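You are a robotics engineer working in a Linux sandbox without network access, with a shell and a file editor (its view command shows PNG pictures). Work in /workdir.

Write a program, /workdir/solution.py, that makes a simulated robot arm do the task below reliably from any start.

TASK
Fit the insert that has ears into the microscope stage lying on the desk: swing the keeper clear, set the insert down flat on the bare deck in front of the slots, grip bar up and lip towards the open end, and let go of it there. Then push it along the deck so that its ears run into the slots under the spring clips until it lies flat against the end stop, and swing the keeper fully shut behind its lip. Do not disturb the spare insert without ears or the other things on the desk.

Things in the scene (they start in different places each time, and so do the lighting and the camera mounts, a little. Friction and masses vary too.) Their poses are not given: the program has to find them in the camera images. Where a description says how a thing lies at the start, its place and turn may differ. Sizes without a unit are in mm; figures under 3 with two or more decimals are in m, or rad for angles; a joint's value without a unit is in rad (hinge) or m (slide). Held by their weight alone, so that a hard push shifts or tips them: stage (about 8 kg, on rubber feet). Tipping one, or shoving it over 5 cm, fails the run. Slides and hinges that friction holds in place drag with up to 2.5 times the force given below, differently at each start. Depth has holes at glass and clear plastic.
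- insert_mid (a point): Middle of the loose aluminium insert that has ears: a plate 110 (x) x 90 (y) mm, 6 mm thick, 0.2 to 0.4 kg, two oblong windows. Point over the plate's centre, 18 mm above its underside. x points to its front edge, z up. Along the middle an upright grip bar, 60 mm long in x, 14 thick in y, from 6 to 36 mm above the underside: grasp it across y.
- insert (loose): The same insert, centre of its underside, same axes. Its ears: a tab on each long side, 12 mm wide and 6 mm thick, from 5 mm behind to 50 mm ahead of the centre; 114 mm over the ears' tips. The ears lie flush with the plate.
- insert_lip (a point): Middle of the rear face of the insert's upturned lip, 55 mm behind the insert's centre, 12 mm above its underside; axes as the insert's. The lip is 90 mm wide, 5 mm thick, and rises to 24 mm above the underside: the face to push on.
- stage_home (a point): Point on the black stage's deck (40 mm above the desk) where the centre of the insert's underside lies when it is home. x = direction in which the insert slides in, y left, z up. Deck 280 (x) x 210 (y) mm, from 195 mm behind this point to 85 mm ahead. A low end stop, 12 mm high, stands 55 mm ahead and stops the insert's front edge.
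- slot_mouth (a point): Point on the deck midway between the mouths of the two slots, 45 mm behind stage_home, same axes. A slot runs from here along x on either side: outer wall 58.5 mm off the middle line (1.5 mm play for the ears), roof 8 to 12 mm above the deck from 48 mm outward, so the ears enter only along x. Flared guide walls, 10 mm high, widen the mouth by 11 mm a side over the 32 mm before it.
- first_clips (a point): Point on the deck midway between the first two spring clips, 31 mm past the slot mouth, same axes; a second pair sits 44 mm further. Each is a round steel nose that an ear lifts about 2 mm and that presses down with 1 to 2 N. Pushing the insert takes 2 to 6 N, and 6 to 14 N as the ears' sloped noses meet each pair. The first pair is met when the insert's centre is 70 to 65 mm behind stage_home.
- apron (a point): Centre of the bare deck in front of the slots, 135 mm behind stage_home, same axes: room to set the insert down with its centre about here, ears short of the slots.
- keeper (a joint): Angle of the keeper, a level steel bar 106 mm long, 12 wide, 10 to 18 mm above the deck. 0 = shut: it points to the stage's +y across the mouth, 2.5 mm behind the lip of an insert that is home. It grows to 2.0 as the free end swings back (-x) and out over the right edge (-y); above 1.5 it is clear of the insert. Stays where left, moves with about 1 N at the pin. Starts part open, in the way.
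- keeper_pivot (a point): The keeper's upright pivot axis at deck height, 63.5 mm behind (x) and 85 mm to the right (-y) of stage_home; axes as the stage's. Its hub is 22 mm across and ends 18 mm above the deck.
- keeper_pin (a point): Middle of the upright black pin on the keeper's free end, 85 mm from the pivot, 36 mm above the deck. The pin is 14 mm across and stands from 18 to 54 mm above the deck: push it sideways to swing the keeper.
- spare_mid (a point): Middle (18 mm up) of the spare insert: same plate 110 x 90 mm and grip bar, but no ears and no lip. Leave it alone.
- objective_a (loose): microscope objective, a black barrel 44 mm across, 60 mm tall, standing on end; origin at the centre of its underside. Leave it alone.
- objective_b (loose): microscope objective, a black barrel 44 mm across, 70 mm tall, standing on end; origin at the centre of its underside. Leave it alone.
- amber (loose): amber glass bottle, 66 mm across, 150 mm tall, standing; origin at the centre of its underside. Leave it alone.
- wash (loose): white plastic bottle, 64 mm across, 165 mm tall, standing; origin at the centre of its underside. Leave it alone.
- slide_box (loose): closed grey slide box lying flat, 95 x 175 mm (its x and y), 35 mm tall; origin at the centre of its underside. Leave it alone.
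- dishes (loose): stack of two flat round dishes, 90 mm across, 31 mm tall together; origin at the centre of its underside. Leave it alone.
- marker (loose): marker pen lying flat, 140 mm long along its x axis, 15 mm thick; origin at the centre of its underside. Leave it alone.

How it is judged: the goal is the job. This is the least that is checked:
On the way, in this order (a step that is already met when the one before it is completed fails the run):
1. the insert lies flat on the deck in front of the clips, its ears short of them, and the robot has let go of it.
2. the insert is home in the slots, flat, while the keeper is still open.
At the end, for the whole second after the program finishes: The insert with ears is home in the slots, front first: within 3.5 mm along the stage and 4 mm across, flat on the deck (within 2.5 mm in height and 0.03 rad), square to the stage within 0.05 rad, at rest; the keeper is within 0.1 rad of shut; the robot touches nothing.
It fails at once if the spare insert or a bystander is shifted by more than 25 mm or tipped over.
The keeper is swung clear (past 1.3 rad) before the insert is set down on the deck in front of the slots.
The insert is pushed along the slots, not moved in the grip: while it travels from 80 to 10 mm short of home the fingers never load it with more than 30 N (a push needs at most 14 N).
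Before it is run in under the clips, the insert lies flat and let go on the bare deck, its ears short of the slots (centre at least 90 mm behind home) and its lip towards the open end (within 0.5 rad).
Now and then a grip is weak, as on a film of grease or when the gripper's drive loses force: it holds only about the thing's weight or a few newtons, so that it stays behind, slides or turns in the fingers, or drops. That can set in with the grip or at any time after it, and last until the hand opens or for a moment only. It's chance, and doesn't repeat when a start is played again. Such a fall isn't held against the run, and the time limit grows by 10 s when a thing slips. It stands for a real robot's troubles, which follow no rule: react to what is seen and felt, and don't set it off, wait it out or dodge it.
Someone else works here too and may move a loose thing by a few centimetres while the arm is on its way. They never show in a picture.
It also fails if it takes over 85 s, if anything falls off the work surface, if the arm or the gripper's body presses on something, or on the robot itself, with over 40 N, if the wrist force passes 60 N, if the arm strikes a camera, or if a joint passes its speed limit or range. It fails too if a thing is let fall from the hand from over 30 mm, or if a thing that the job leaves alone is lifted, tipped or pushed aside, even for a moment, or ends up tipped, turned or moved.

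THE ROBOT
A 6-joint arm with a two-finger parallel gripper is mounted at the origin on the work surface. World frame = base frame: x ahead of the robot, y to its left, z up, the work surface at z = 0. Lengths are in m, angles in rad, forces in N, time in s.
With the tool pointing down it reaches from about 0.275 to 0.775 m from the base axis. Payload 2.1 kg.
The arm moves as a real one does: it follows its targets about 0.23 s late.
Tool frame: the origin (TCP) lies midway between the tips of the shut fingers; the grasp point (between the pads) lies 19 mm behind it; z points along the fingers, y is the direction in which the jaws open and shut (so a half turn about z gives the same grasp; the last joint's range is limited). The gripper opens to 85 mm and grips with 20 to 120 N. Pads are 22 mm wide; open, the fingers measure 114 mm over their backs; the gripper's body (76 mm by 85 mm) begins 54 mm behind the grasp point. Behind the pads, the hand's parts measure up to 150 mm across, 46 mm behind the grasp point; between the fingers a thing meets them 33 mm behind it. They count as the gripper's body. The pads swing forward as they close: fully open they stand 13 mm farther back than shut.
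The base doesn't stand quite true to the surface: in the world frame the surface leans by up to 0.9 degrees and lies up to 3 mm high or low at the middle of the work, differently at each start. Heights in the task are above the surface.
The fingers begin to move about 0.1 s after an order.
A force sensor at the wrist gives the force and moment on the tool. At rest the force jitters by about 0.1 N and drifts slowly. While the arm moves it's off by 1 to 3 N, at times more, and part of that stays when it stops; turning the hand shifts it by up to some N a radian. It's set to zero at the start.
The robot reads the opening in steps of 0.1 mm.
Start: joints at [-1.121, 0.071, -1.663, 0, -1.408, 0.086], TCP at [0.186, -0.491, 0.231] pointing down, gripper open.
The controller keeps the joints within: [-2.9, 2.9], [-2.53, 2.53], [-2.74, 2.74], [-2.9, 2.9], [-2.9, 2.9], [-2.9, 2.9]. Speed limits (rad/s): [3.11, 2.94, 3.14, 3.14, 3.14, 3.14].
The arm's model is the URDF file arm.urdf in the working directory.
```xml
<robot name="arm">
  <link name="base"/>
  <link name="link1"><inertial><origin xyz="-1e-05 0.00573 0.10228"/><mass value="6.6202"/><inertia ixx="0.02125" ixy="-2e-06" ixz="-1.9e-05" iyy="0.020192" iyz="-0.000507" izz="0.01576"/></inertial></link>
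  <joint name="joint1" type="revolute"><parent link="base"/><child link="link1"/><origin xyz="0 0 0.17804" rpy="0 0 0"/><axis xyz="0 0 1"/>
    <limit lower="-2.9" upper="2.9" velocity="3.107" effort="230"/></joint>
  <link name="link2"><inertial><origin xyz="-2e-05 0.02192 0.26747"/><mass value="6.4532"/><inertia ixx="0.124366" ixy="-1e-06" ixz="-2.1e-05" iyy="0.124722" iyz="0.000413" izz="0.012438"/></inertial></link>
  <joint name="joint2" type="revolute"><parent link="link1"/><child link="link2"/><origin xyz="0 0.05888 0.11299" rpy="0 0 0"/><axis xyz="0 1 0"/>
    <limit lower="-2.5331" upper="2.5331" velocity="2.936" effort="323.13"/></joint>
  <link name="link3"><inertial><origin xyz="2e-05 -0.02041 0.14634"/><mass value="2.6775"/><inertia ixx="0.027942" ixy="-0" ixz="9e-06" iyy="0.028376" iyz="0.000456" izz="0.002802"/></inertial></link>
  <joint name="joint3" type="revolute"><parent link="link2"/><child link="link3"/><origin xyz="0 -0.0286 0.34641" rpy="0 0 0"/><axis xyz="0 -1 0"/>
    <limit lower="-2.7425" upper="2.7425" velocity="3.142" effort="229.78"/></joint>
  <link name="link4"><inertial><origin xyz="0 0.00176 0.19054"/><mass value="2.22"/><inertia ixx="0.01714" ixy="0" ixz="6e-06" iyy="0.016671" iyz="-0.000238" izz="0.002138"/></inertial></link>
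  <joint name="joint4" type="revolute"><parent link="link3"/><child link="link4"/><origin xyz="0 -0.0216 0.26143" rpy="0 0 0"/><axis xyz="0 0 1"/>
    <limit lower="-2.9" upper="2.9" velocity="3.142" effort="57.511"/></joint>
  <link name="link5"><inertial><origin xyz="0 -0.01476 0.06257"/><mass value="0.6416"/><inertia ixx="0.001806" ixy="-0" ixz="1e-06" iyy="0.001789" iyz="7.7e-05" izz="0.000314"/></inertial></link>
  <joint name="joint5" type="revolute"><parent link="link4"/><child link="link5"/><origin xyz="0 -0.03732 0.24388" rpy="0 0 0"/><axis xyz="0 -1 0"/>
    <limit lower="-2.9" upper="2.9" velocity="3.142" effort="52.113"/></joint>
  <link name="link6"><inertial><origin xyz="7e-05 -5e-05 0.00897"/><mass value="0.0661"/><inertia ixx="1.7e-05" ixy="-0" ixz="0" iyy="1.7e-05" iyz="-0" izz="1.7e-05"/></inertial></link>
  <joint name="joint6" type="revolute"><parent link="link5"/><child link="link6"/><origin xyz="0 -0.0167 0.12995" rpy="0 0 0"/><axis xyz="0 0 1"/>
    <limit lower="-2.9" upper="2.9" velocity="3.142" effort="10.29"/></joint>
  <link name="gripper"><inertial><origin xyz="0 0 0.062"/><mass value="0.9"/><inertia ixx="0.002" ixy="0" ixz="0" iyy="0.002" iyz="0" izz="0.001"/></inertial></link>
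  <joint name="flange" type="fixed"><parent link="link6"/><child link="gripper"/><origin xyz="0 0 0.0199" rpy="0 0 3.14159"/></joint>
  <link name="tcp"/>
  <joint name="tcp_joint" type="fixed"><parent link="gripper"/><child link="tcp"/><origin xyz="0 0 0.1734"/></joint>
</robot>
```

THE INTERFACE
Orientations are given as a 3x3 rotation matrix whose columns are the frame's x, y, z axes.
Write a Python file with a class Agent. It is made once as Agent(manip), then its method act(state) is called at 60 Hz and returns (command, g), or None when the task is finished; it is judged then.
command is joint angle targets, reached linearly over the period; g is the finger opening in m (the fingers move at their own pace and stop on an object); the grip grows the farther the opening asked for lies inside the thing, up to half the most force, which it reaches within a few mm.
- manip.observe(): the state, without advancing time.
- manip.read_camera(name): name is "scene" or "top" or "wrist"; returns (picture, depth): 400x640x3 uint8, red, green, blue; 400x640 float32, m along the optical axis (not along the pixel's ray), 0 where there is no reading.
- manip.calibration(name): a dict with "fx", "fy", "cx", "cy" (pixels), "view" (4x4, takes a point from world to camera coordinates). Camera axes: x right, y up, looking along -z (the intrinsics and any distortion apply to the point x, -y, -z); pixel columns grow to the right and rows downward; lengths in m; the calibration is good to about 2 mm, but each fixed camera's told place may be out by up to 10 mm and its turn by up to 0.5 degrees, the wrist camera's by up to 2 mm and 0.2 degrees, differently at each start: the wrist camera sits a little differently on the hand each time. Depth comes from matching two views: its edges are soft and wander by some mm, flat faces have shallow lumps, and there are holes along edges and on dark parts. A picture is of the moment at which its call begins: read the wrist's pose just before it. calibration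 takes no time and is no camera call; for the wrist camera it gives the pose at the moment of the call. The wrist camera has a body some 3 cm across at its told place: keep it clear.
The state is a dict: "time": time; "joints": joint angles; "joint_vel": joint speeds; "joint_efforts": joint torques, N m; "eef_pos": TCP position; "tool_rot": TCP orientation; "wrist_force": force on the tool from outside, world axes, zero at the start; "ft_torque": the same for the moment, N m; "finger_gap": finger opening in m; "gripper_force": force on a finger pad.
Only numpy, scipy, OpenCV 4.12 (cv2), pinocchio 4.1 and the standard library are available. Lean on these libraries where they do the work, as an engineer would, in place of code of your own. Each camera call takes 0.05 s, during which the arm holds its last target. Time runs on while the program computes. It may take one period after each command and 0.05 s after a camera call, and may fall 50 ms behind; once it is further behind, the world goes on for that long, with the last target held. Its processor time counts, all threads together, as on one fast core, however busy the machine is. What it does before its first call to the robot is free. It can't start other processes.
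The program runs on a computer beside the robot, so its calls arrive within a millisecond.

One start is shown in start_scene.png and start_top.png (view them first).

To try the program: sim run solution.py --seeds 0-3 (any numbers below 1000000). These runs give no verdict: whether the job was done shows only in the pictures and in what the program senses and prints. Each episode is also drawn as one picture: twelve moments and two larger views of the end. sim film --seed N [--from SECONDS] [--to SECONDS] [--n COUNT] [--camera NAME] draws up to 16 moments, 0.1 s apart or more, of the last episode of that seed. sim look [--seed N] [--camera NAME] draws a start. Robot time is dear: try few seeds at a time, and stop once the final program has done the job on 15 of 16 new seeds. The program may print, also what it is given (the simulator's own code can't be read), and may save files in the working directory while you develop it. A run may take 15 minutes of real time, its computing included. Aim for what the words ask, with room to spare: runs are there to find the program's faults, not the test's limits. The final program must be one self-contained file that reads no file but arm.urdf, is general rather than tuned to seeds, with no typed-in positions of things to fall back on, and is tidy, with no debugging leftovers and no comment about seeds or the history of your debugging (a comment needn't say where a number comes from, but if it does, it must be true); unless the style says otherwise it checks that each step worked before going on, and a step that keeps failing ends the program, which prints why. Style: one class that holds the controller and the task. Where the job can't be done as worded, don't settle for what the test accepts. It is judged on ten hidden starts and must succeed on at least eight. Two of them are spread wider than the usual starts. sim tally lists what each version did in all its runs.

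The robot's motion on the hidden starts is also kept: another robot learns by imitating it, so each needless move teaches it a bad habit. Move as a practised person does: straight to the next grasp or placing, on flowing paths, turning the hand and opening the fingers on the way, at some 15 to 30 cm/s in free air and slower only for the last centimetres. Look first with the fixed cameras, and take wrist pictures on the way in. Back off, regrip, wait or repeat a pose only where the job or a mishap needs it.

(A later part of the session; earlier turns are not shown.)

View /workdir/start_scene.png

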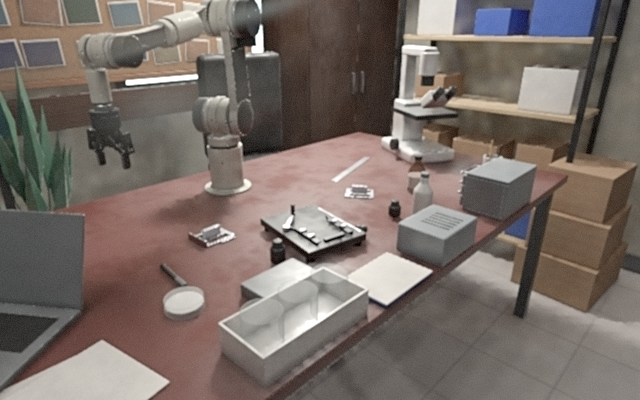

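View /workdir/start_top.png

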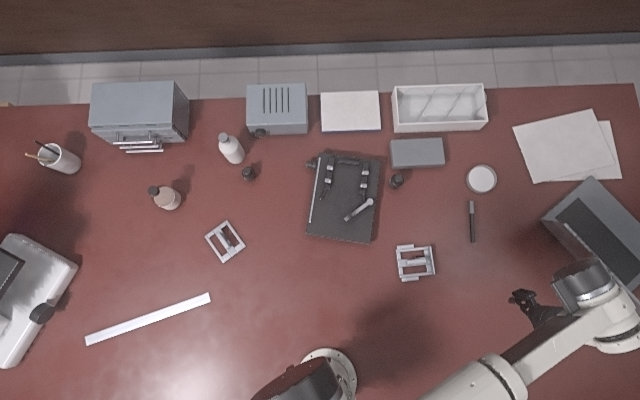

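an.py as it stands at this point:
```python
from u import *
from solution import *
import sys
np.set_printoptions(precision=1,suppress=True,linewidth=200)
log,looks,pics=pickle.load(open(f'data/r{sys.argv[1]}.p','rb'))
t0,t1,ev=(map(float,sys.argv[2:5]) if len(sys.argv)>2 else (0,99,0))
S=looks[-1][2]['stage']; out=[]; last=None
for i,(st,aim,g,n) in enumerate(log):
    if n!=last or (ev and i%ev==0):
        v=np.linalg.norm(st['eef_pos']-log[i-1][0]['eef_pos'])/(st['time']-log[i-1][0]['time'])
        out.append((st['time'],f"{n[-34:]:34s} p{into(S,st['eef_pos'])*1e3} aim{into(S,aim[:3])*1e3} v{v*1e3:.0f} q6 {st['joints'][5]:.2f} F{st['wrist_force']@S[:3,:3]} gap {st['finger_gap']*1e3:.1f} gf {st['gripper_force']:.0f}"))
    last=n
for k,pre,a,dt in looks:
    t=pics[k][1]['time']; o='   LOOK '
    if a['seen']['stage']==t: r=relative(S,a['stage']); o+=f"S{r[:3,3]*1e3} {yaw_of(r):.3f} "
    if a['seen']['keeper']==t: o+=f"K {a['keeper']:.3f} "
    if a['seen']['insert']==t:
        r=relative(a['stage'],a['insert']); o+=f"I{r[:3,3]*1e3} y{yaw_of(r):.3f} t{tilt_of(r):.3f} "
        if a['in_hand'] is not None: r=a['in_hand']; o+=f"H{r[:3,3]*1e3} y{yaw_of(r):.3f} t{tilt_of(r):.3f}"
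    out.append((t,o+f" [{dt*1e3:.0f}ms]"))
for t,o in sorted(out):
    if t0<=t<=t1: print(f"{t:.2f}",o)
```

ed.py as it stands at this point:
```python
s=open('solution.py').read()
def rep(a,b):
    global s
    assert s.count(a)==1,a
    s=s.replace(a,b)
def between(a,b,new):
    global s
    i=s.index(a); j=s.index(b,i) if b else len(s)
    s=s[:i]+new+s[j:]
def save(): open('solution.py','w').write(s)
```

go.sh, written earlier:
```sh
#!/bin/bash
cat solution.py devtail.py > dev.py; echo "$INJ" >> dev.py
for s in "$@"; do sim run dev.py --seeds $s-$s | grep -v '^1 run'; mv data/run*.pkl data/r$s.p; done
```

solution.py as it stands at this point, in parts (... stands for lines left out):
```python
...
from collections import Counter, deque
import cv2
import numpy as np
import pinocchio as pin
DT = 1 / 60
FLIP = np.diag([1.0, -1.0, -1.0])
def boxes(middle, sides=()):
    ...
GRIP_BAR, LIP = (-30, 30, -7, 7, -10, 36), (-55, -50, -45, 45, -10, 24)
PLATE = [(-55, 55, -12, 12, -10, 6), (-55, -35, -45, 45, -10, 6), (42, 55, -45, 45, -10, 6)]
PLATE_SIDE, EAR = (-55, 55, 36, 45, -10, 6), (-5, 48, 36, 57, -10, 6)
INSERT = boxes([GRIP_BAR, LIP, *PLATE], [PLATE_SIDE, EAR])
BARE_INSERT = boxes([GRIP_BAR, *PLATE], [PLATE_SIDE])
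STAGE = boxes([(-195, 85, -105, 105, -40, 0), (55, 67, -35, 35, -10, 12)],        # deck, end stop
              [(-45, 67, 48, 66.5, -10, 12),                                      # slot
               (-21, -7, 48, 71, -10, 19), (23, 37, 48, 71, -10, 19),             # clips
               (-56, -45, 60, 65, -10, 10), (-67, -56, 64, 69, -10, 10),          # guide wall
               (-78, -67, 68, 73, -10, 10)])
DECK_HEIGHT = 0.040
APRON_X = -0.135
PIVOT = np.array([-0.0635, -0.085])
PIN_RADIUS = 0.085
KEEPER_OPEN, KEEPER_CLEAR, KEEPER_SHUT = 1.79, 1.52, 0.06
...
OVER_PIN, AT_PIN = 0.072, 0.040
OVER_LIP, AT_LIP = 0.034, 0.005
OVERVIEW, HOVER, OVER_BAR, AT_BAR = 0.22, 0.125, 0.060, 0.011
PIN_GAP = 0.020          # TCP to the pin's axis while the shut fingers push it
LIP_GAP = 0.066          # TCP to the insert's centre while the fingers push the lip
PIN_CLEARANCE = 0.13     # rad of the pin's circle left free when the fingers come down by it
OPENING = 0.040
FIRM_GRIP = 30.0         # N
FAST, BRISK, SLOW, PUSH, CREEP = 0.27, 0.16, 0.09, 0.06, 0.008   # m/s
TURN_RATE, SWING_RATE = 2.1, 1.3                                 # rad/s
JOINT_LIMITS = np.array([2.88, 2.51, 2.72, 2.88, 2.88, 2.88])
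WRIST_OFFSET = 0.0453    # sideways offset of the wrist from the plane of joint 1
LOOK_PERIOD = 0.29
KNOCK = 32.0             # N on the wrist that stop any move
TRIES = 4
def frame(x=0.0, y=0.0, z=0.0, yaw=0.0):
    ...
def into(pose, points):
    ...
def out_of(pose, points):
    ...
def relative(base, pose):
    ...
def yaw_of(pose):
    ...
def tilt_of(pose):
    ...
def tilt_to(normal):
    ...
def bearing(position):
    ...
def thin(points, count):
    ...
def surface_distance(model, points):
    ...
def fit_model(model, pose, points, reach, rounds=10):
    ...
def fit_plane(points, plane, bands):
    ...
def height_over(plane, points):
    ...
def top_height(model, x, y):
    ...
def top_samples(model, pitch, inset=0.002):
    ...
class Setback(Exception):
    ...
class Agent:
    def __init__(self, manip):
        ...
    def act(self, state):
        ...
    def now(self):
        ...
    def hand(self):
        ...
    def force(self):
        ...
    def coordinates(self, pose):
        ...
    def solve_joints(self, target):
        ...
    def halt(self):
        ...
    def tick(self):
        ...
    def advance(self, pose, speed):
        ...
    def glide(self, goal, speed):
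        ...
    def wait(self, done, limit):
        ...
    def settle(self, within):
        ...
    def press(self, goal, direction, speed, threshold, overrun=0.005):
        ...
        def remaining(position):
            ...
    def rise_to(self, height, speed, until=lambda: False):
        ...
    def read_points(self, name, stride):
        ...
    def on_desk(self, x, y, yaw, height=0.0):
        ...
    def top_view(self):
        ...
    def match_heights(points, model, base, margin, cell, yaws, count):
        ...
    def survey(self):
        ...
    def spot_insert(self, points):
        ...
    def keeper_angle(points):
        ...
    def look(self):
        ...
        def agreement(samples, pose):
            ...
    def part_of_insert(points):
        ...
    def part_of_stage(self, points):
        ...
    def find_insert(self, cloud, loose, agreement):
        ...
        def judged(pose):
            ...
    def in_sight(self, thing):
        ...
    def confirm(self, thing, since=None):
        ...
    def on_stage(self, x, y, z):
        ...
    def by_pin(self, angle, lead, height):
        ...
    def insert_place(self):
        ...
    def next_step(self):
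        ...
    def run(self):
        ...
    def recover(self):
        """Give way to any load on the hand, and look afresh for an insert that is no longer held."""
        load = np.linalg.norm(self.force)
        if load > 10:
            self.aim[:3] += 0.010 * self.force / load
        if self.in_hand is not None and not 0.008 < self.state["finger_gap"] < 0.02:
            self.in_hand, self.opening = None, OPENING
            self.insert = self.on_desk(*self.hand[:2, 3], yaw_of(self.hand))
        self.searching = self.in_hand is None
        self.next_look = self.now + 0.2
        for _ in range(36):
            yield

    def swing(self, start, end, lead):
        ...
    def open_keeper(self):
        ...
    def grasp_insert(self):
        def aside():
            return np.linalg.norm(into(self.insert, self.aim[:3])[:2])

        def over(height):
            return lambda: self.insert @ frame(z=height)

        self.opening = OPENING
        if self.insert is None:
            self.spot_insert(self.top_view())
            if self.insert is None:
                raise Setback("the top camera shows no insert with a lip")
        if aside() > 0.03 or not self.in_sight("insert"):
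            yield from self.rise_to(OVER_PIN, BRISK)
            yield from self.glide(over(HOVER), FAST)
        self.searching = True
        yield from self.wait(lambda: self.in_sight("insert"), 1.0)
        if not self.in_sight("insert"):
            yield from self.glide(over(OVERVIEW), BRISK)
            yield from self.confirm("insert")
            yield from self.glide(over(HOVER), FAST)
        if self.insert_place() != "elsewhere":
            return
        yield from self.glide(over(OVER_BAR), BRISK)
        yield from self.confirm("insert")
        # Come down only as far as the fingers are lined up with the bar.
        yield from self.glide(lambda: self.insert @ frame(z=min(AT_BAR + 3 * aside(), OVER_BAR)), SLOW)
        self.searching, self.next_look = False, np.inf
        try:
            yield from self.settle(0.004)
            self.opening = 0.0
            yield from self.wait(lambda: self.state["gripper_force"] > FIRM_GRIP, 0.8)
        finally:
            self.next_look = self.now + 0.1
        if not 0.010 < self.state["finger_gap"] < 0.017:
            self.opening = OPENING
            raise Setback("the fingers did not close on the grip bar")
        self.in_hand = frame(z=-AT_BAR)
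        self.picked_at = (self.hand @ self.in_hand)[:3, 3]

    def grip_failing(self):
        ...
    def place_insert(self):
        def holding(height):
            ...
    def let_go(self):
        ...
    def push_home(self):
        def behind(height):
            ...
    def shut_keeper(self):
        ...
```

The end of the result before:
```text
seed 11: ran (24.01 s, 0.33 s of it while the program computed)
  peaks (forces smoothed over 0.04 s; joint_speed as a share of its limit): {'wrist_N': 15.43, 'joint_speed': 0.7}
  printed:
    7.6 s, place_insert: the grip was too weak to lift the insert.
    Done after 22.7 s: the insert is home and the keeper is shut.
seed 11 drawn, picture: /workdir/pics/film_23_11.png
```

```bash
cd /workdir; python an.py 11 6.3 14 6
```

```text
6.38 grasp_insert/glide                 p[-264.2  148.2   23.5] aim[-263.8  148.8  -15.9] v120 q6 2.30 F[-1.4 -1.3 -0.1] gap 40.0 gf 0
6.47 grasp_insert/glide                 p[-263.9  148.6   12.8] aim[-263.8  148.7  -24.8] v100 q6 2.30 F[-1.7  0.3 -0.8] gap 40.0 gf 0
6.49    LOOK I[-263.8  148.9  -40.7] y-1.767 t0.002  [27ms]
6.56 grasp_insert/settle/wait           p[-263.7  148.9    4.8] aim[-263.5  148.4  -30.3] v95 q6 2.30 F[-0.1 -0.2  0.5] gap 40.0 gf 0
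6.62 grasp_insert/settle/wait           p[-263.7  148.9   -1.4] aim[-263.5  148.4  -30.3] v92 q6 2.30 F[-1.   1.3 -0.6] gap 40.0 gf 0
6.72 grasp_insert/settle/wait           p[-263.7  148.9  -10.4] aim[-263.5  148.4  -30.3] v89 q6 2.30 F[ 0.6  0.8 -0.2] gap 40.0 gf 0
6.83 grasp_insert/settle/wait           p[-263.6  148.6  -18.9] aim[-263.5  148.4  -30.3] v79 q6 2.30 F[ 0.2  1.5 -0.5] gap 40.0 gf 0
6.92 grasp_insert/settle/wait           p[-263.7  148.3  -25.2] aim[-263.5  148.4  -30.3] v49 q6 2.30 F[ 1.1 -0.7  0.7] gap 40.0 gf 0
6.96 grasp_insert/wait                  p[-263.8  148.2  -26.6] aim[-263.5  148.4  -30.3] v38 q6 2.30 F[ 1.   0.2 -0. ] gap 40.0 gf 0
7.03 grasp_insert/wait                  p[-263.7  148.3  -28.3] aim[-263.5  148.4  -30.3] v19 q6 2.30 F[-0.6  0.   0.4] gap 40.0 gf 0
7.12 grasp_insert/wait                  p[-263.4  148.5  -29.2] aim[-263.5  148.4  -30.3] v6 q6 2.30 F[-0.6  0.1  0.3] gap 31.7 gf 0
7.22 grasp_insert/wait                  p[-263.2  148.7  -29.5] aim[-263.5  148.4  -30.3] v5 q6 2.30 F[-0.7 -0.3  1.4] gap 16.9 gf 5
7.26 place_insert/rise_to               p[-263.   148.8  -29.3] aim[-263.5  148.4  -27.6] v16 q6 2.30 F[ 1.7  2.4 13.6] gap 12.9 gf 63
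7.33 place_insert/rise_to               p[-262.9  148.8  -29.3] aim[-263.5  148.4  -16.9] v0 q6 2.30 F[-1.   0.4 11.9] gap 12.9 gf 63
7.36    LOOK I[-263.6  149.   -40.7] y-1.430 t0.001 H[  0.2  -0.3 -12.1] y0.009 t0.001 [26ms]
7.41 place_insert/let_go/wait           p[-263.1  148.7  -29.6] aim[-263.1  148.7  -29.6] v5 q6 2.30 F[-0.8 -0.5 -0.1] gap 14.5 gf 0
7.47 place_insert/let_go/wait           p[-263.1  148.6  -29.6] aim[-263.1  148.7  -29.6] v0 q6 2.30 F[-0.3 -0.2  0.7] gap 14.5 gf 0
7.58 place_insert/let_go/wait           p[-263.1  148.6  -29.6] aim[-263.1  148.7  -29.6] v0 q6 2.30 F[-0.3 -0.3  0.7] gap 14.5 gf 0
7.64 recover                            p[-263.1  148.6  -29.6] aim[-263.1  148.7  -29.6] v0 q6 2.30 F[-0.2 -0.4  0.7] gap 18.1 gf 0
7.67 recover                            p[-263.1  148.6  -29.6] aim[-263.1  148.7  -29.6] v0 q6 2.30 F[-0.3 -0.3  0.8] gap 22.9 gf 0
7.78 recover                            p[-263.1  148.6  -29.6] aim[-263.1  148.7  -29.6] v1 q6 2.30 F[-0.2 -0.3  0.9] gap 37.8 gf 0
7.84    LOOK I[-263.7  148.7  -40.8] y-1.437 t0.003  [29ms]
7.92 recover                            p[-263.1  148.6  -29.6] aim[-263.1  148.7  -29.6] v0 q6 2.30 F[-0.2 -0.3  0.7] gap 40.0 gf 0
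8.03 recover                            p[-263.1  148.6  -29.6] aim[-263.1  148.7  -29.6] v1 q6 2.30 F[-0.2 -0.4  0.7] gap 40.0 gf 0
8.12 recover                            p[-263.1  148.6  -29.6] aim[-263.1  148.7  -29.6] v1 q6 2.30 F[-0.2 -0.3  0.7] gap 40.0 gf 0
8.14    LOOK I[-263.6  148.8  -40.8] y-1.433 t0.003  [32ms]
8.24 grasp_insert/glide                 p[-263.1  148.6  -29.6] aim[-263.1  148.7  -26.9] v0 q6 2.30 F[-0.2 -0.4  0.6] gap 40.0 gf 0
8.28 grasp_insert/glide                 p[-263.1  148.6  -29.6] aim[-263.1  148.6  -21.6] v0 q6 2.30 F[-0.1 -0.3  0.6] gap 40.0 gf 0
8.38 grasp_insert/glide                 p[-263.1  148.6  -29.6] aim[-263.2  148.6   -5.6] v0 q6 2.30 F[-0.2 -0.5  0.5] gap 40.0 gf 0
8.44    LOOK I[-263.4  148.8  -40.8] y-1.436 t0.003  [26ms]
8.53 grasp_insert/glide                 p[-263.6  148.   -28.7] aim[-263.1  148.6   18.4] v27 q6 2.30 F[-0.  -0.5 -0.9] gap 40.0 gf 0
8.62 grasp_insert/glide                 p[-264.   147.5  -23.5] aim[-263.   148.5   11. ] v78 q6 2.30 F[-0.8 -0.6 -0.1] gap 40.0 gf 0
8.72 grasp_insert/glide                 p[-263.6  148.   -12.1] aim[-263.   148.5    2. ] v134 q6 2.30 F[-0.8  0.3 -0.5] gap 40.0 gf 0
8.74    LOOK I[-263.9  148.6  -40.7] y-1.439 t0.003  [27ms]
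8.88 grasp_insert/glide                 p[-262.3  149.5    6. ] aim[-263.2  148.4  -11.5] v86 q6 2.30 F[ 1.4 -0.7  2. ] gap 40.0 gf 0
8.97 grasp_insert/glide                 p[-262.2  149.8    9. ] aim[-263.4  148.3  -20.5] v8 q6 2.30 F[-0.3 -0.6  0.2] gap 40.0 gf 0
9.04    LOOK I[-263.9  148.7  -40.7] y-1.440 t0.002  [32ms]
9.11 grasp_insert/settle/wait           p[-262.4  149.5    2.8] aim[-263.5  148.3  -30.4] v78 q6 2.30 F[-0.4 -1.4  0.5] gap 40.0 gf 0
9.12 grasp_insert/settle/wait           p[-262.5  149.3    1.4] aim[-263.5  148.3  -30.4] v85 q6 2.30 F[-0.4 -1.9  0.7] gap 40.0 gf 0
9.22 grasp_insert/settle/wait           p[-263.3  148.5   -7.4] aim[-263.5  148.3  -30.4] v87 q6 2.30 F[ 0.4 -1.2  1.4] gap 40.0 gf 0
9.32 grasp_insert/settle/wait           p[-263.5  148.3  -15.9] aim[-263.5  148.3  -30.4] v83 q6 2.30 F[-0.5  1.3  0.2] gap 40.0 gf 0
9.43 grasp_insert/settle/wait           p[-263.8  148.   -23.2] aim[-263.5  148.3  -30.4] v62 q6 2.30 F[-0.8  0.2 -0.2] gap 40.0 gf 0
9.49 grasp_insert/wait                  p[-263.8  147.9  -26.5] aim[-263.5  148.3  -30.4] v40 q6 2.30 F[ 0.1  0.1 -0.8] gap 40.0 gf 0
9.53 grasp_insert/wait                  p[-263.9  148.   -27.6] aim[-263.5  148.3  -30.4] v30 q6 2.30 F[-0.2 -0.3 -0.9] gap 40.0 gf 0
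9.62 grasp_insert/wait                  p[-263.6  148.2  -29.2] aim[-263.5  148.3  -30.4] v10 q6 2.30 F[-0.3 -0.1 -0.1] gap 36.4 gf 0
9.72 grasp_insert/wait                  p[-263.4  148.5  -29.6] aim[-263.5  148.3  -30.4] v4 q6 2.30 F[-0.2  0.2  0.4] gap 21.7 gf 0
9.79 place_insert/rise_to               p[-263.2  148.7  -29.5] aim[-263.5  148.3  -27.7] v13 q6 2.30 F[ 0.6 -0.1  8. ] gap 12.9 gf 61
9.82 place_insert/rise_to               p[-263.2  148.7  -29.6] aim[-263.5  148.3  -22.4] v1 q6 2.30 F[-2.9 -1.6 16.7] gap 12.9 gf 62
9.89    LOOK I[-263.9  149.   -40.8] y-1.426 t0.002 H[  0.1  -0.3 -11.9] y0.012 t0.001 [28ms]
9.97 place_insert/rise_to               p[-263.2  148.7  -29.5] aim[-263.5  148.3    1.6] v1 q6 2.30 F[-2.6 -1.6 15.8] gap 12.9 gf 62
10.07 place_insert/rise_to               p[-263.4  148.5  -29.2] aim[-263.5  148.3   17.6] v17 q6 2.30 F[ 0.3  0.5 -1.8] gap 12.9 gf 60
10.18 place_insert/rise_to               p[-264.6  147.   -24.8] aim[-263.5  148.3   33.6] v73 q6 2.30 F[-0.1 -0.4 -2.5] gap 12.9 gf 60
10.19    LOOK I[-265.5  147.1  -34.6] y-1.440 t0.007 H[  0.1  -0.4 -11.9] y-0.001 t0.002 [32ms]
10.32 place_insert/glide                 p[-263.9  147.9   -5.7] aim[-261.1  145.5   55. ] v153 q6 2.30 F[ 0.2 -0.3 -3. ] gap 12.9 gf 60
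10.43 place_insert/glide                 p[-263.3  148.6    9.7] aim[-246.5  128.7   55.1] v155 q6 2.30 F[-0.2  0.5 -1.9] gap 12.9 gf 60
10.49    LOOK I[-264.   148.9    8.8] y-1.429 t0.001 H[  0.1  -0.6 -11.9] y0.010 t0.002 [32ms]
10.57 place_insert/glide                 p[-262.4  148.1   32.7] aim[-224.4  103.2   55.3] v149 q6 2.29 F[ 0.1  0.1 -3.1] gap 12.9 gf 60
10.68 place_insert/glide                 p[-258.8  144.6   45. ] aim[-209.7   86.2   55.5] v128 q6 2.23 F[-1.2  1.8 -0.2] gap 12.9 gf 60
10.78 place_insert/glide                 p[-250.3  135.1   51.8] aim[-194.9   69.2   55.6] v165 q6 2.11 F[-2.3 -0.7 -3.1] gap 12.9 gf 60
10.79    LOOK I[-249.   133.3   41.2] y-1.270 t0.002 H[  0.   -0.2 -12. ] y-0.004 t0.002 [33ms]
10.93 place_insert/glide                 p[-231.2  112.8   55.4] aim[-173.    43.9   55.9] v208 q6 1.84 F[-0.5 -0.3 -3.3] gap 12.9 gf 60
11.03 place_insert/glide                 p[-217.1   96.8   56.7] aim[-158.4   27.    56.1] v218 q6 1.64 F[ 0.7  0.8 -3.3] gap 12.9 gf 60
11.09    LOOK S[-0.2  0.4 -0.2] 0.011 I[-206.7   86.9   45.8] y-0.828 t0.002 H[  0.1  -0.7 -12. ] y0.006 t0.004 [34ms]
11.18 place_insert/glide                 p[-195.1   71.4   57.3] aim[-136.9    1.6   56.6] v231 q6 1.32 F[-1.9  0.7 -2.1] gap 12.9 gf 60
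11.21 place_insert/press                 p[-190.1   65.7   57.4] aim[-135.3   -0.3   54. ] v227 q6 1.26 F[ 0.8 -0.8 -1.6] gap 12.9 gf 60
11.28 place_insert/press                 p[-180.6   54.6   57.5] aim[-135.3   -0.3   43.9] v218 q6 1.12 F[ 1.3 -0.3 -3.1] gap 12.9 gf 60
11.38 place_insert/press                 p[-166.1   37.9   57.7] aim[-135.3   -0.4   32.9] v221 q6 0.91 F[-0.9 -0.3 -1.2] gap 12.9 gf 60
11.39    LOOK S[-0.5 -1.7  0.1] 0.007 K 1.662 I[-162.7   38.3   46.2] y-0.326 t0.005 H[ -0.    0.6 -12. ] y0.016 t0.002 [32ms]
11.53 place_insert/press                 p[-147.1   15.    55.4] aim[-135.4   -1.7   23.2] v167 q6 0.64 F[-0.7 -1.1 -3. ] gap 12.9 gf 60
11.62 place_insert/press                 p[-139.8    6.    49.4] aim[-135.4   -2.2   19.4] v114 q6 0.53 F[ 0.7 -0.3 -1.2] gap 12.9 gf 60
11.69    LOOK S[-1.  -3.2  0.1] -0.000 K 1.658 I[-136.2    6.4   32.3] y-0.026 t0.004 H[ -0.1   0.3 -11.9] y0.013 t0.003 [36ms]
11.78 place_insert/press                 p[-135.6    1.1   37.1] aim[-135.6   -2.8   15.8] v86 q6 0.47 F[ 1.4  0.8 -1.9] gap 12.9 gf 60
11.88 place_insert/press                 p[-135.5   -0.1   29.4] aim[-135.7   -3.    14.4] v70 q6 0.46 F[ 0.3 -0.4 -2. ] gap 12.9 gf 60
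11.97 place_insert/press                 p[-135.6   -1.    23.7] aim[-135.8   -3.2   13.5] v49 q6 0.45 F[-0.1  0.8 -2.3] gap 12.9 gf 60
11.99    LOOK S[-1.4 -3.3  0.1] -0.006 K 1.677 I[-134.1    1.1   11.2] y0.005 t0.003 H[  0.1  -0.2 -12. ] y0.005 t0.003 [34ms]
12.12 place_insert/press                 p[-135.6   -2.    18.4] aim[-136.2   -2.7   12.5] v27 q6 0.45 F[ 0.9  0.7 -1.3] gap 12.9 gf 60
12.22 place_insert/press                 p[-135.6   -2.5   16.2] aim[-136.4   -2.5   11.7] v19 q6 0.46 F[ 0.4 -0.4 -2. ] gap 12.9 gf 60
12.29    LOOK S[-1.4 -3.4  0.1] -0.001 K 1.656 I[-134.1    0.1    3.4] y-0.006 t0.001 H[  0.1  -0.5 -12. ] y0.002 t0.003 [35ms]
12.38 place_insert/press                 p[-135.8   -2.8   14.2] aim[-136.5   -2.6   10.6] v12 q6 0.46 F[ 0.4 -0.2 -2.1] gap 12.9 gf 60
12.47 place_insert/press                 p[-135.9   -2.9   13.2] aim[-136.5   -2.7    9.8] v9 q6 0.46 F[ 0.4  0.1 -2. ] gap 12.9 gf 60
12.57 place_insert/press                 p[-136.    -3.    12.4] aim[-136.5   -2.7    9. ] v9 q6 0.46 F[ 0.6 -0.1 -2.3] gap 12.9 gf 60
12.59    LOOK S[-1.3 -3.3  0. ] -0.004 K 1.667 I[-134.7   -0.8    0.4] y0.001 t0.003 H[  0.1  -0.6 -12. ] y0.008 t0.003 [36ms]
12.69 place_insert/let_go/wait           p[-136.2   -2.9   11.5] aim[-136.2   -2.9   11.5] v2 q6 0.46 F[-1.6 -0.3 10.8] gap 12.9 gf 61
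12.72 place_insert/let_go/wait           p[-136.2   -2.9   11.5] aim[-136.2   -2.9   11.5] v1 q6 0.46 F[-1.8 -0.4 13.3] gap 12.9 gf 62
12.82 place_insert/let_go/wait           p[-136.    -2.8   11.4] aim[-136.2   -2.9   11.5] v8 q6 0.46 F[0.8 0.1 0.6] gap 16.5 gf 0
12.84 place_insert/glide                 p[-136.    -2.8   11.3] aim[-136.2   -2.9   13. ] v4 q6 0.46 F[ 0.4  0.3 -0.1] gap 18.8 gf 0
12.89    LOOK S[-1.6 -3.8  0.1] -0.010 K 1.677 I[-134.5   -0.9   -0.2] y0.006 t0.001  [36ms]
12.97 place_insert/glide                 p[-136.    -2.8   11.3] aim[-136.2   -3.    25. ] v1 q6 0.46 F[0.3 0.2 0. ] gap 38.6 gf 0
13.07 place_insert/glide                 p[-136.2   -2.9   11.3] aim[-136.2   -3.    34. ] v7 q6 0.46 F[0.1 0.1 0. ] gap 40.0 gf 0
13.14 push_home/glide                    p[-136.8   -3.2   11.7] aim[-138.9   -3.    37.6] v16 q6 0.46 F[ 0.1 -0.  -0. ] gap 40.0 gf 0
13.18 push_home/glide                    p[-137.1   -3.3   12.4] aim[-144.2   -2.9   37.6] v26 q6 0.46 F[0.3 0.1 0.2] gap 40.0 gf 0
13.19    LOOK S[-1.6 -3.2  0.1] -0.008 K 1.677 I[-134.5   -1.1   -0.2] y0.006 t0.002  [34ms]
13.32 push_home/glide                    p[-136.7   -3.3   21.2] aim[-168.2   -2.4   37.6] v77 q6 0.46 F[ 0.7  0.3 -0.1] gap 40.0 gf 0
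13.43 push_home/glide                    p[-137.4   -2.9   28.7] aim[-184.2   -2.    37.6] v76 q6 0.46 F[ 1.7  0.5 -0.3] gap 40.0 gf 0
13.49    LOOK S[-1.3 -3.2  0.1] -0.006 K 1.679 I[-134.7   -1.5   -0.1] y0.003 t0.002  [38ms]
13.57 push_home/glide                    p[-148.2   -2.6   35.3] aim[-208.2   -1.7   37.6] v122 q6 0.47 F[ 0.9 -1.1  0.6] gap 40.0 gf 0
13.68 push_home/glide                    p[-161.    -2.3   37.1] aim[-214.1   -1.7   33.1] v134 q6 0.48 F[0.7 0.2 0.3] gap 40.0 gf 0
13.78 push_home/glide                    p[-175.5   -1.8   38. ] aim[-214.1   -1.7   24.1] v151 q6 0.50 F[-0.1  1.3  0.6] gap 40.0 gf 0
13.79    LOOK S[-1.3 -4.1  0. ] -0.014 K 1.676 I[-134.6   -1.3   -0.2] y0.004 t0.002  [36ms]
13.93 push_home/glide                    p[-197.3   -1.4   38. ] aim[-213.9   -1.3   10.6] v124 q6 0.52 F[-0.3  0.8  0.4] gap 40.0 gf 0
```

```bash
cd /workdir; python - <<'E'
from ed import *
rep("""        yield from self.glide(over(OVER_BAR), BRISK)
""","""        if into(self.insert, self.aim[:3])[2] > OVER_BAR:
            yield from self.glide(over(OVER_BAR), BRISK)
""")
rep("""        self.next_look = self.now + 0.2
        for _ in range(36):
            yield
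""","""        self.next_look = rested = self.now + 0.2
        while self.now < rested + 0.6 and (self.last_look < rested
                                           or np.linalg.norm(self.hand[:3, 3] - self.aim[:3]) > 0.008):
            yield
""")
save()
E
sed -i 's/0.0145/0.0143/' inj.txt
INJ="$(cat inj.txt)
TRIG=lambda p:p[1]<170" ./go.sh 6
INJ="$(cat inj.txt)
TRIG=lambda p:p[1]>-180" ./go.sh 10
```

```text
seed 6: ran (25.96 s, 0.33 s of it while the program computed)
  peaks (forces smoothed over 0.04 s; joint_speed as a share of its limit): {'wrist_N': 16.28, 'joint_speed': 0.5}
  printed:
    9.0 s, place_insert: the insert slipped out of the fingers.
    Done after 24.7 s: the insert is home and the keeper is shut.
seed 6 drawn, picture: /workdir/pics/film_24_6.png
seed 10: ran (26.2 s, 0.33 s of it while the program computed)
  peaks (forces smoothed over 0.04 s; joint_speed as a share of its limit): {'wrist_N': 17.69, 'joint_speed': 0.63}
  printed:
    9.5 s, place_insert: the insert slipped out of the fingers.
    Done after 24.9 s: the insert is home and the keeper is shut.
seed 10 drawn, picture: /workdir/pics/film_25_10.png
```

```bash
cd /workdir; python an.py 6 8.5 14.5 15; echo; python an.py 10 9 15 15; sim film --seed 10 --from 9 --to 13.5 --n 12 --camera wrist
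```

```text
8.61    LOOK S[-1.1 -2.5 -0.5] -0.002 I[-119.4  152.    45.9] y0.402 t0.002 H[ -0.6  -0.7 -11.9] y-0.003 t0.002 [36ms]
8.78 place_insert/glide                 p[-123.7  105.8   57.8] aim[-135.4   -1.3   56.7] v262 q6 -0.07 F[-0.2 -0.3  2.2] gap 14.4 gf 0
8.79 place_insert/press                 p[-124.   101.5   57.8] aim[-135.4   -1.3   54. ] v262 q6 -0.07 F[-0.6 -0.5 -0.1] gap 14.4 gf 0
8.91    LOOK S[-0.8 -2.7 -0.4] -0.007  [41ms]
8.97 recover                            p[-128.5   52.4   57.9] aim[-135.4   -1.3   33. ] v268 q6 -0.04 F[-1.1  0.2 -0.1] gap 6.0 gf 0
9.07 recover                            p[-130.9   27.9   56.8] aim[-135.4   -1.3   33. ] v218 q6 -0.03 F[-0.2 -1.   0.7] gap 0.0 gf 0
9.18    LOOK S[-0.5 -2.1 -0.4] -0.004 K 1.677 I[-127.8  195.9  -40.5] y-0.297 t0.002  [51ms]
9.34 grasp_insert/rise_to               p[-134.9    1.5   40. ] aim[-135.4   -1.3   35.7] v69 q6 -0.02 F[-0.  -0.4 -1. ] gap 38.3 gf 0
9.38 grasp_insert/rise_to               p[-135.2    1.    38.1] aim[-135.4   -1.3   41. ] v54 q6 -0.02 F[ 0.6 -0.9 -0.3] gap 39.9 gf 0
9.47    LOOK S[-0.  -2.1 -0.2] -0.003 K 1.677 I[-128.5  201.8  -40.6] y-0.316 t0.002  [38ms]
9.57 grasp_insert/glide                 p[-135.4   -0.2   34.3] aim[-135.1    3.2   70.7] v4 q6 -0.02 F[-1.  -0.3  0.3] gap 40.0 gf 0
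9.68 grasp_insert/glide                 p[-136.3   -0.6   35.8] aim[-134.1   30.2   72.5] v41 q6 -0.02 F[-1.3 -0.  -0.6] gap 40.0 gf 0
9.78    LOOK S[-0.2 -2.  -0.2] 0.002 K 1.670 I[-127.2  202.3  -40.6] y-0.329 t0.003  [32ms]
9.97 grasp_insert/glide                 p[-133.8   12.6   65.9] aim[-131.   110.9   78.1] v163 q6 0.04 F[-1.6 -0.8 -1.1] gap 40.0 gf 0
10.07    LOOK S[-0.3 -1.8 -0.4] 0.003 K 1.660 I[-127.   202.6  -40.5] y-0.329 t0.001  [31ms]
10.28 grasp_insert/glide                 p[-130.4   81.9   77.5] aim[-127.9  191.7   83.6] v260 q6 0.30 F[-0.8 -0.6  1.1] gap 40.0 gf 0
10.38    LOOK S[-0.6 -1.8 -0.5] 0.008 I[-125.8  203.2  -40.2] y-0.339 t0.001  [33ms]
10.57 grasp_insert/glide                 p[-127.3  161.1   82.8] aim[-127.7  200.5   41.6] v240 q6 0.59 F[-0.6 -1.5  1.5] gap 40.0 gf 0
10.68    LOOK S[-0.1 -1.9 -0.7] 0.002 I[-127.6  202.6  -40.3] y-0.329 t0.002  [34ms]
10.88 grasp_insert/glide                 p[-126.3  198.    58.9] aim[-128.1  200.6    5.5] v147 q6 0.72 F[-0.3 -0.6  0.9] gap 40.0 gf 0
10.97    LOOK I[-127.3  202.4  -40.4] y-0.329 t0.001  [37ms]
11.18 grasp_insert/glide                 p[-127.9  199.9   16.9] aim[-127.9  200.3  -21.5] v107 q6 0.73 F[ 0.5 -0.8  0.5] gap 40.0 gf 0
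11.28    LOOK I[-127.4  202.4  -40.3] y-0.326 t0.002  [35ms]
11.32 grasp_insert/settle/wait           p[-127.7  200.3    2.3] aim[-127.9  200.2  -29.8] v95 q6 0.74 F[-1.   0.1  0.3] gap 40.0 gf 0
11.47 grasp_insert/settle/wait           p[-127.7  200.3  -11.5] aim[-127.9  200.2  -29.8] v89 q6 0.73 F[-1.  -0.1  1.5] gap 40.0 gf 0
11.69 grasp_insert/wait                  p[-128.2  200.2  -26.1] aim[-127.9  200.2  -29.8] v38 q6 0.73 F[ 0.5 -0.3 -0.2] gap 40.0 gf 0
11.72 grasp_insert/wait                  p[-128.2  200.2  -27.1] aim[-127.9  200.2  -29.8] v27 q6 0.73 F[-0.3  0.4  0.2] gap 40.0 gf 0
11.97 grasp_insert/wait                  p[-127.7  200.4  -29.1] aim[-127.9  200.2  -29.8] v3 q6 0.73 F[-1.  -0.2  0.2] gap 14.2 gf 0
11.99 place_insert/rise_to               p[-127.5  200.4  -28.9] aim[-127.9  200.2  -27.1] v15 q6 0.73 F[ 1.8 -1.   6.7] gap 12.8 gf 61
12.09    LOOK I[-127.4  202.1  -40.3] y-0.326 t0.001 H[ -0.3  -0.6 -12.1] y-0.000 t0.000 [30ms]
12.28 place_insert/rise_to               p[-127.8  200.4  -28.6] aim[-127.8  200.3   18.2] v17 q6 0.73 F[-0.2 -0.4 -2.5] gap 12.8 gf 60
12.39    LOOK I[-129.6  201.5  -34.2] y-0.329 t0.008 H[ -0.2  -0.4 -12. ] y-0.004 t0.001 [32ms]
12.53 place_insert/glide                 p[-128.4  200.4   -5.1] aim[-127.9  195.8   55.6] v152 q6 0.73 F[ 0.1  0.7 -3.2] gap 12.8 gf 60
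12.57 place_insert/glide                 p[-127.8  200.7    2.6] aim[-128.3  182.3   55.7] v154 q6 0.73 F[-0.7 -0.4 -2.6] gap 12.8 gf 60
12.69    LOOK I[-127.1  203.5    9.3] y-0.328 t0.003 H[ -0.2   0.6 -12. ] y-0.003 t0.003 [31ms]
12.88 place_insert/glide                 p[-127.2  193.6   45.3] aim[-131.2  101.4   56.1] v140 q6 0.70 F[-3.3  1.6 -2. ] gap 12.8 gf 60
12.99    LOOK S[ 0.8 -1.6 -0.6] 0.004 I[-127.4  177.1   41.7] y-0.268 t0.002 H[ -0.2   0.1 -12.1] y0.011 t0.001 [29ms]
13.18 place_insert/glide                 p[-128.5  130.1   56.8] aim[-133.4   20.4   56.5] v254 q6 0.47 F[ 0.1  1.6 -3.5] gap 12.8 gf 60
13.29    LOOK S[-0.6 -1.9 -0.5] 0.002 I[-128.9  101.7   45.8] y-0.154 t0.004 H[ -0.3   0.3 -12. ] y0.007 t0.000 [32ms]
13.34 place_insert/press                 p[-129.7   85.9   57.6] aim[-134.2   -2.3   46.2] v269 q6 0.31 F[ 0.  -1.8 -4.5] gap 12.8 gf 60
13.47 place_insert/press                 p[-130.6   50.1   57.8] aim[-134.7   -2.3   31.6] v256 q6 0.18 F[-2.9 -0.4 -2.7] gap 12.8 gf 60
13.59    LOOK S[-0.  -2.  -0.3] 0.001 K 1.657 I[-131.6   25.6   44.7] y-0.051 t0.004 H[ -0.1   0.6 -12. ] y-0.002 t0.001 [27ms]
13.78 place_insert/press                 p[-132.9    2.3   44.1] aim[-134.9   -2.5   17.6] v104 q6 0.01 F[-1.7 -0.8 -1. ] gap 12.8 gf 60
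13.89    LOOK S[-0.2 -1.8 -0.3] 0.004 K 1.668 I[-134.1    1.9   21.3] y-0.015 t0.002 H[ -0.2  -0.  -12.1] y-0.001 t0.001 [33ms]
14.07 place_insert/press                 p[-134.8   -1.5   22.4] aim[-135.    -2.4   13.7] v41 q6 -0.02 F[-1.4 -0.2 -3. ] gap 12.8 gf 60
14.19    LOOK S[-0.2 -1.9 -0.3] 0.001 K 1.668 I[-134.9   -0.1    6.6] y-0.004 t0.003 H[ -0.3  -0.2 -12. ] y-0.003 t0.003 [34ms]
14.38 place_insert/press                 p[-134.8   -2.3   15.3] aim[-134.9   -1.9   11.3] v14 q6 -0.02 F[-1.  -0.3 -2.4] gap 12.8 gf 60
14.49    LOOK S[-0.1 -2.1 -0.3] 0.001 K 1.667 I[-134.8   -0.8    1.8] y0.002 t0.002 H[ -0.1  -0.6 -12.1] y-0.001 t0.000 [37ms]

9.08 place_insert/glide                 p[-137.7 -149.2   82.5] aim[-138.3  -39.5   82.1] v264 q6 0.19 F[ 0.1 -1.  -3. ] gap 12.9 gf 61
9.23    LOOK S[-3.3 -0.4  0. ] -0.007 K 1.662  [25ms]
9.28 place_insert/press                 p[-137.1  -95.6   83.6] aim[-137.9   -0.9   74. ] v272 q6 0.29 F[-0.5 -0.7 -1.6] gap 14.4 gf 0
9.38 place_insert/press                 p[-137.   -68.3   83.7] aim[-137.9   -0.8   58. ] v264 q6 0.34 F[-0.9 -2.4 -0.1] gap 14.4 gf 0
9.47 recover                            p[-137.   -46.7   83.5] aim[-137.9   -0.8   47.5] v254 q6 0.37 F[ 0.2 -1.9 -1.2] gap 6.0 gf 0
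9.63 recover                            p[-137.3  -13.8   76.5] aim[-137.9   -0.8   47.5] v157 q6 0.42 F[-0.1  1.9  1. ] gap 8.4 gf 0
9.67    LOOK S[-3.  -1.2 -0.2] -0.007  [38ms]
9.87 grasp_insert/rise_to               p[-137.9   -3.    54.4] aim[-137.9   -0.8   50.2] v67 q6 0.44 F[-0.8 -0.4 -0.1] gap 39.9 gf 0
9.93 grasp_insert/rise_to               p[-137.9   -2.5   51.3] aim[-137.9   -0.8   60.8] v37 q6 0.44 F[-0.5 -0.7 -0.2] gap 40.0 gf 0
9.97    LOOK S[-2.9 -1.5 -0.1] -0.006 K 1.742 I[-135.3 -114.3   -3.7] y-0.013 t0.702  [48ms]
10.02 grasp_insert/glide                 p[-137.7   -2.    49.5] aim[-138.2   -5.3   72. ] v20 q6 0.44 F[-0.7 -0.3 -0.4] gap 40.0 gf 0
10.23 grasp_insert/glide                 p[-139.    -1.7   52.1] aim[-141.6  -63.4   77.9] v56 q6 0.44 F[-0.8 -0.6 -0.2] gap 40.0 gf 0
10.27    LOOK S[-3.3 -1.4 -0.1] -0.007 K 1.746 I[-134.8 -114.7   -3.6] y-0.007 t0.701  [25ms]
10.53 grasp_insert/glide                 p[-140.7  -36.7   73.9] aim[-145.9 -143.9   86.3] v242 q6 0.23 F[ 1.3 -1.9 -1.7] gap 40.0 gf 0
10.57    LOOK S[-3.1 -0.   0.2] 0.001 I[-135.5 -114.7   -3.6] y-0.018 t0.701  [28ms]
10.83 grasp_insert/glide                 p[-145.1 -115.5   83.6] aim[-147.2 -184.7   79.6] v269 q6 -0.22 F[-2.3 -1.3 -1.9] gap 40.0 gf 0
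10.87    LOOK S[-3.3  0.1  1. ] -0.005 K 1.747 I[-134.6 -115.    -3.7] y-0.006 t0.698  [25ms]
11.13 grasp_insert/glide                 p[-147.1 -179.5   83.6] aim[-143.2 -153.1   43.8] v95 q6 -0.56 F[ 1.5 -1.5  1.7] gap 40.0 gf 0
11.17    LOOK S[-2.7  0.3  1.8] -0.006 I[-135. -115.   -4.] y0.002 t0.701  [22ms]
11.43 grasp_insert/glide                 p[-144.  -163.7   57.6] aim[-141.1 -136.1   23.8] v144 q6 -0.63 F[-0.6  0.1 -0.2] gap 40.0 gf 0
11.47    LOOK S[-3.   0.1  1.8] -0.008 I[-134.1 -115.9   -4.5] y-0.003 t0.701  [28ms]
11.72 grasp_insert/settle/wait           p[-141.7 -143.    33.1] aim[-138.9 -121.8    5.8] v93 q6 -0.64 F[-0.7 -0.1 -0.1] gap 40.0 gf 0
11.73 grasp_insert/settle/wait           p[-141.6 -142.1   31.9] aim[-138.9 -121.8    5.8] v93 q6 -0.64 F[ 0.2 -0.3  0.4] gap 40.0 gf 0
11.98 grasp_insert/settle/wait           p[-139.9 -128.5   14.4] aim[-138.9 -121.8    5.8] v78 q6 -0.65 F[ 1.1  0.3 -0.5] gap 40.0 gf 0
12.12 grasp_insert/wait                  p[-139.5 -124.     8.6] aim[-138.9 -121.8    5.8] v36 q6 -0.65 F[ 0.2 -0.4  0.9] gap 40.0 gf 0
12.23 grasp_insert/wait                  p[-138.8 -123.     7. ] aim[-138.9 -121.8    5.8] v11 q6 -0.65 F[ 1.1 -2.3  1.3] gap 38.6 gf 1
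12.42 place_insert/rise_to               p[-138.8 -122.1    6.2] aim[-138.9 -121.8    8.5] v6 q6 -0.65 F[ 0.6 -4.8  2.5] gap 12.9 gf 63
12.48 place_insert/rise_to               p[-138.8 -122.2    6.1] aim[-138.9 -121.8   19.2] v0 q6 -0.65 F[ 0.5 -4.   2.8] gap 12.9 gf 63
12.52    LOOK S[-3.3 -0.   1.7] -0.004 I[-134.3 -114.4   -3.8] y-0.022 t0.702 H[ -0.2   1.1 -11.6] y-0.015 t0.003 [21ms]
12.78 place_insert/rise_to               p[-139.8 -121.4   10.4] aim[-138.8 -121.9   67.2] v69 q6 -0.64 F[ 0.7  0.3 -3.5] gap 12.9 gf 62
12.82    LOOK S[-2.8 -0.   1.8] -0.004 I[-136.  -113.5    3.3] y-0.011 t0.701 H[ -0.2   1.2 -11.6] y-0.002 t0.001 [21ms]
13.08 place_insert/rise_to               p[-138.6 -121.7   51.1] aim[-138.7 -122.   115.2] v158 q6 -0.58 F[-0.1  0.6 -3.5] gap 12.9 gf 62
13.12    LOOK S[-3.1 -0.   1.7] -0.006 I[-134.1 -113.9   47.1] y0.001 t0.699 H[ -0.2   1.4 -11.5] y0.005 t0.000 [25ms]
13.17 place_insert/glide                 p[-138.4 -121.8   64.3] aim[-138.7 -113.5  120.3] v158 q6 -0.56 F[-0.5  0.9 -4.6] gap 12.9 gf 62
13.38 place_insert/glide                 p[-138.2 -121.7   97.2] aim[-138.2  -57.9  102.1] v134 q6 -0.51 F[-0.9 -0.4 -2.1] gap 12.9 gf 62
13.42    LOOK S[-2.3  0.3  1.6] -0.005 I[-134.8 -112.7   92.5] y-0.003 t0.684 H[ -0.3   2.5 -11.5] y0.005 t0.002 [23ms]
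13.63 place_insert/press                 p[-138.7  -96.7  108.9] aim[-137.    -1.8   80.6] v198 q6 -0.27 F[ 0.3 -3.  -1.7] gap 12.9 gf 62
13.68 place_insert/press                 p[-139.4  -85.9  106.6] aim[-137.    -1.7   72.6] v234 q6 -0.19 F[-1.6 -1.5 -2.9] gap 12.9 gf 62
13.72    LOOK S[-2.8  0.4  0.8] -0.005 I[-136.7  -72.9   93.8] y-0.005 t0.415 H[ -0.2   1.4 -11.6] y0.009 t0.001 [26ms]
13.98 place_insert/press                 p[-140.   -16.5   83.6] aim[-137.3   -0.8   32. ] v199 q6 0.31 F[-2.2  1.  -2.7] gap 12.9 gf 62
14.02    LOOK S[-3.3 -0.8 -0.1] -0.000 K 1.674 I[-136.9   -8.9   68.1] y-0.001 t0.078 H[ -0.3   1.1 -11.5] y0.002 t0.002 [20ms]
14.28 place_insert/press                 p[-137.2   -1.4   46.2] aim[-137.8   -1.5   17.6] v118 q6 0.44 F[-0.   0.7 -2.5] gap 12.9 gf 62
14.32    LOOK S[-3.2 -1.  -0.2] -0.001 K 1.661 I[-134.2    0.7   30.8] y-0.019 t0.008 H[ -0.2   1.2 -11.6] y-0.007 t0.002 [24ms]
14.58 place_insert/press                 p[-137.3   -2.    23.1] aim[-137.9   -2.    13.4] v45 q6 0.44 F[ 0.4 -0.5 -3.6] gap 12.9 gf 62
14.62    LOOK S[-2.5 -1.3 -0.1] -0.003 K 1.662 I[-135.     0.6    9.9] y-0.010 t0.004 H[ -0.2   1.6 -11.6] y-0.005 t0.001 [26ms]
14.88 place_insert/press                 p[-137.7   -1.9   15.3] aim[-137.4   -2.5   11.2] v15 q6 0.44 F[ 0.4 -0.3 -3.4] gap 12.9 gf 62
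14.92    LOOK S[-2.8 -1.4 -0.1] -0.005 K 1.668 I[-135.2    0.2    3. ] y0.010 t0.001 H[ -0.3   1.4 -11.6] y0.005 t0.002 [26ms]
picture: /workdir/pics/part_0_10.png
```

View /workdir/pics/part_0_10.png

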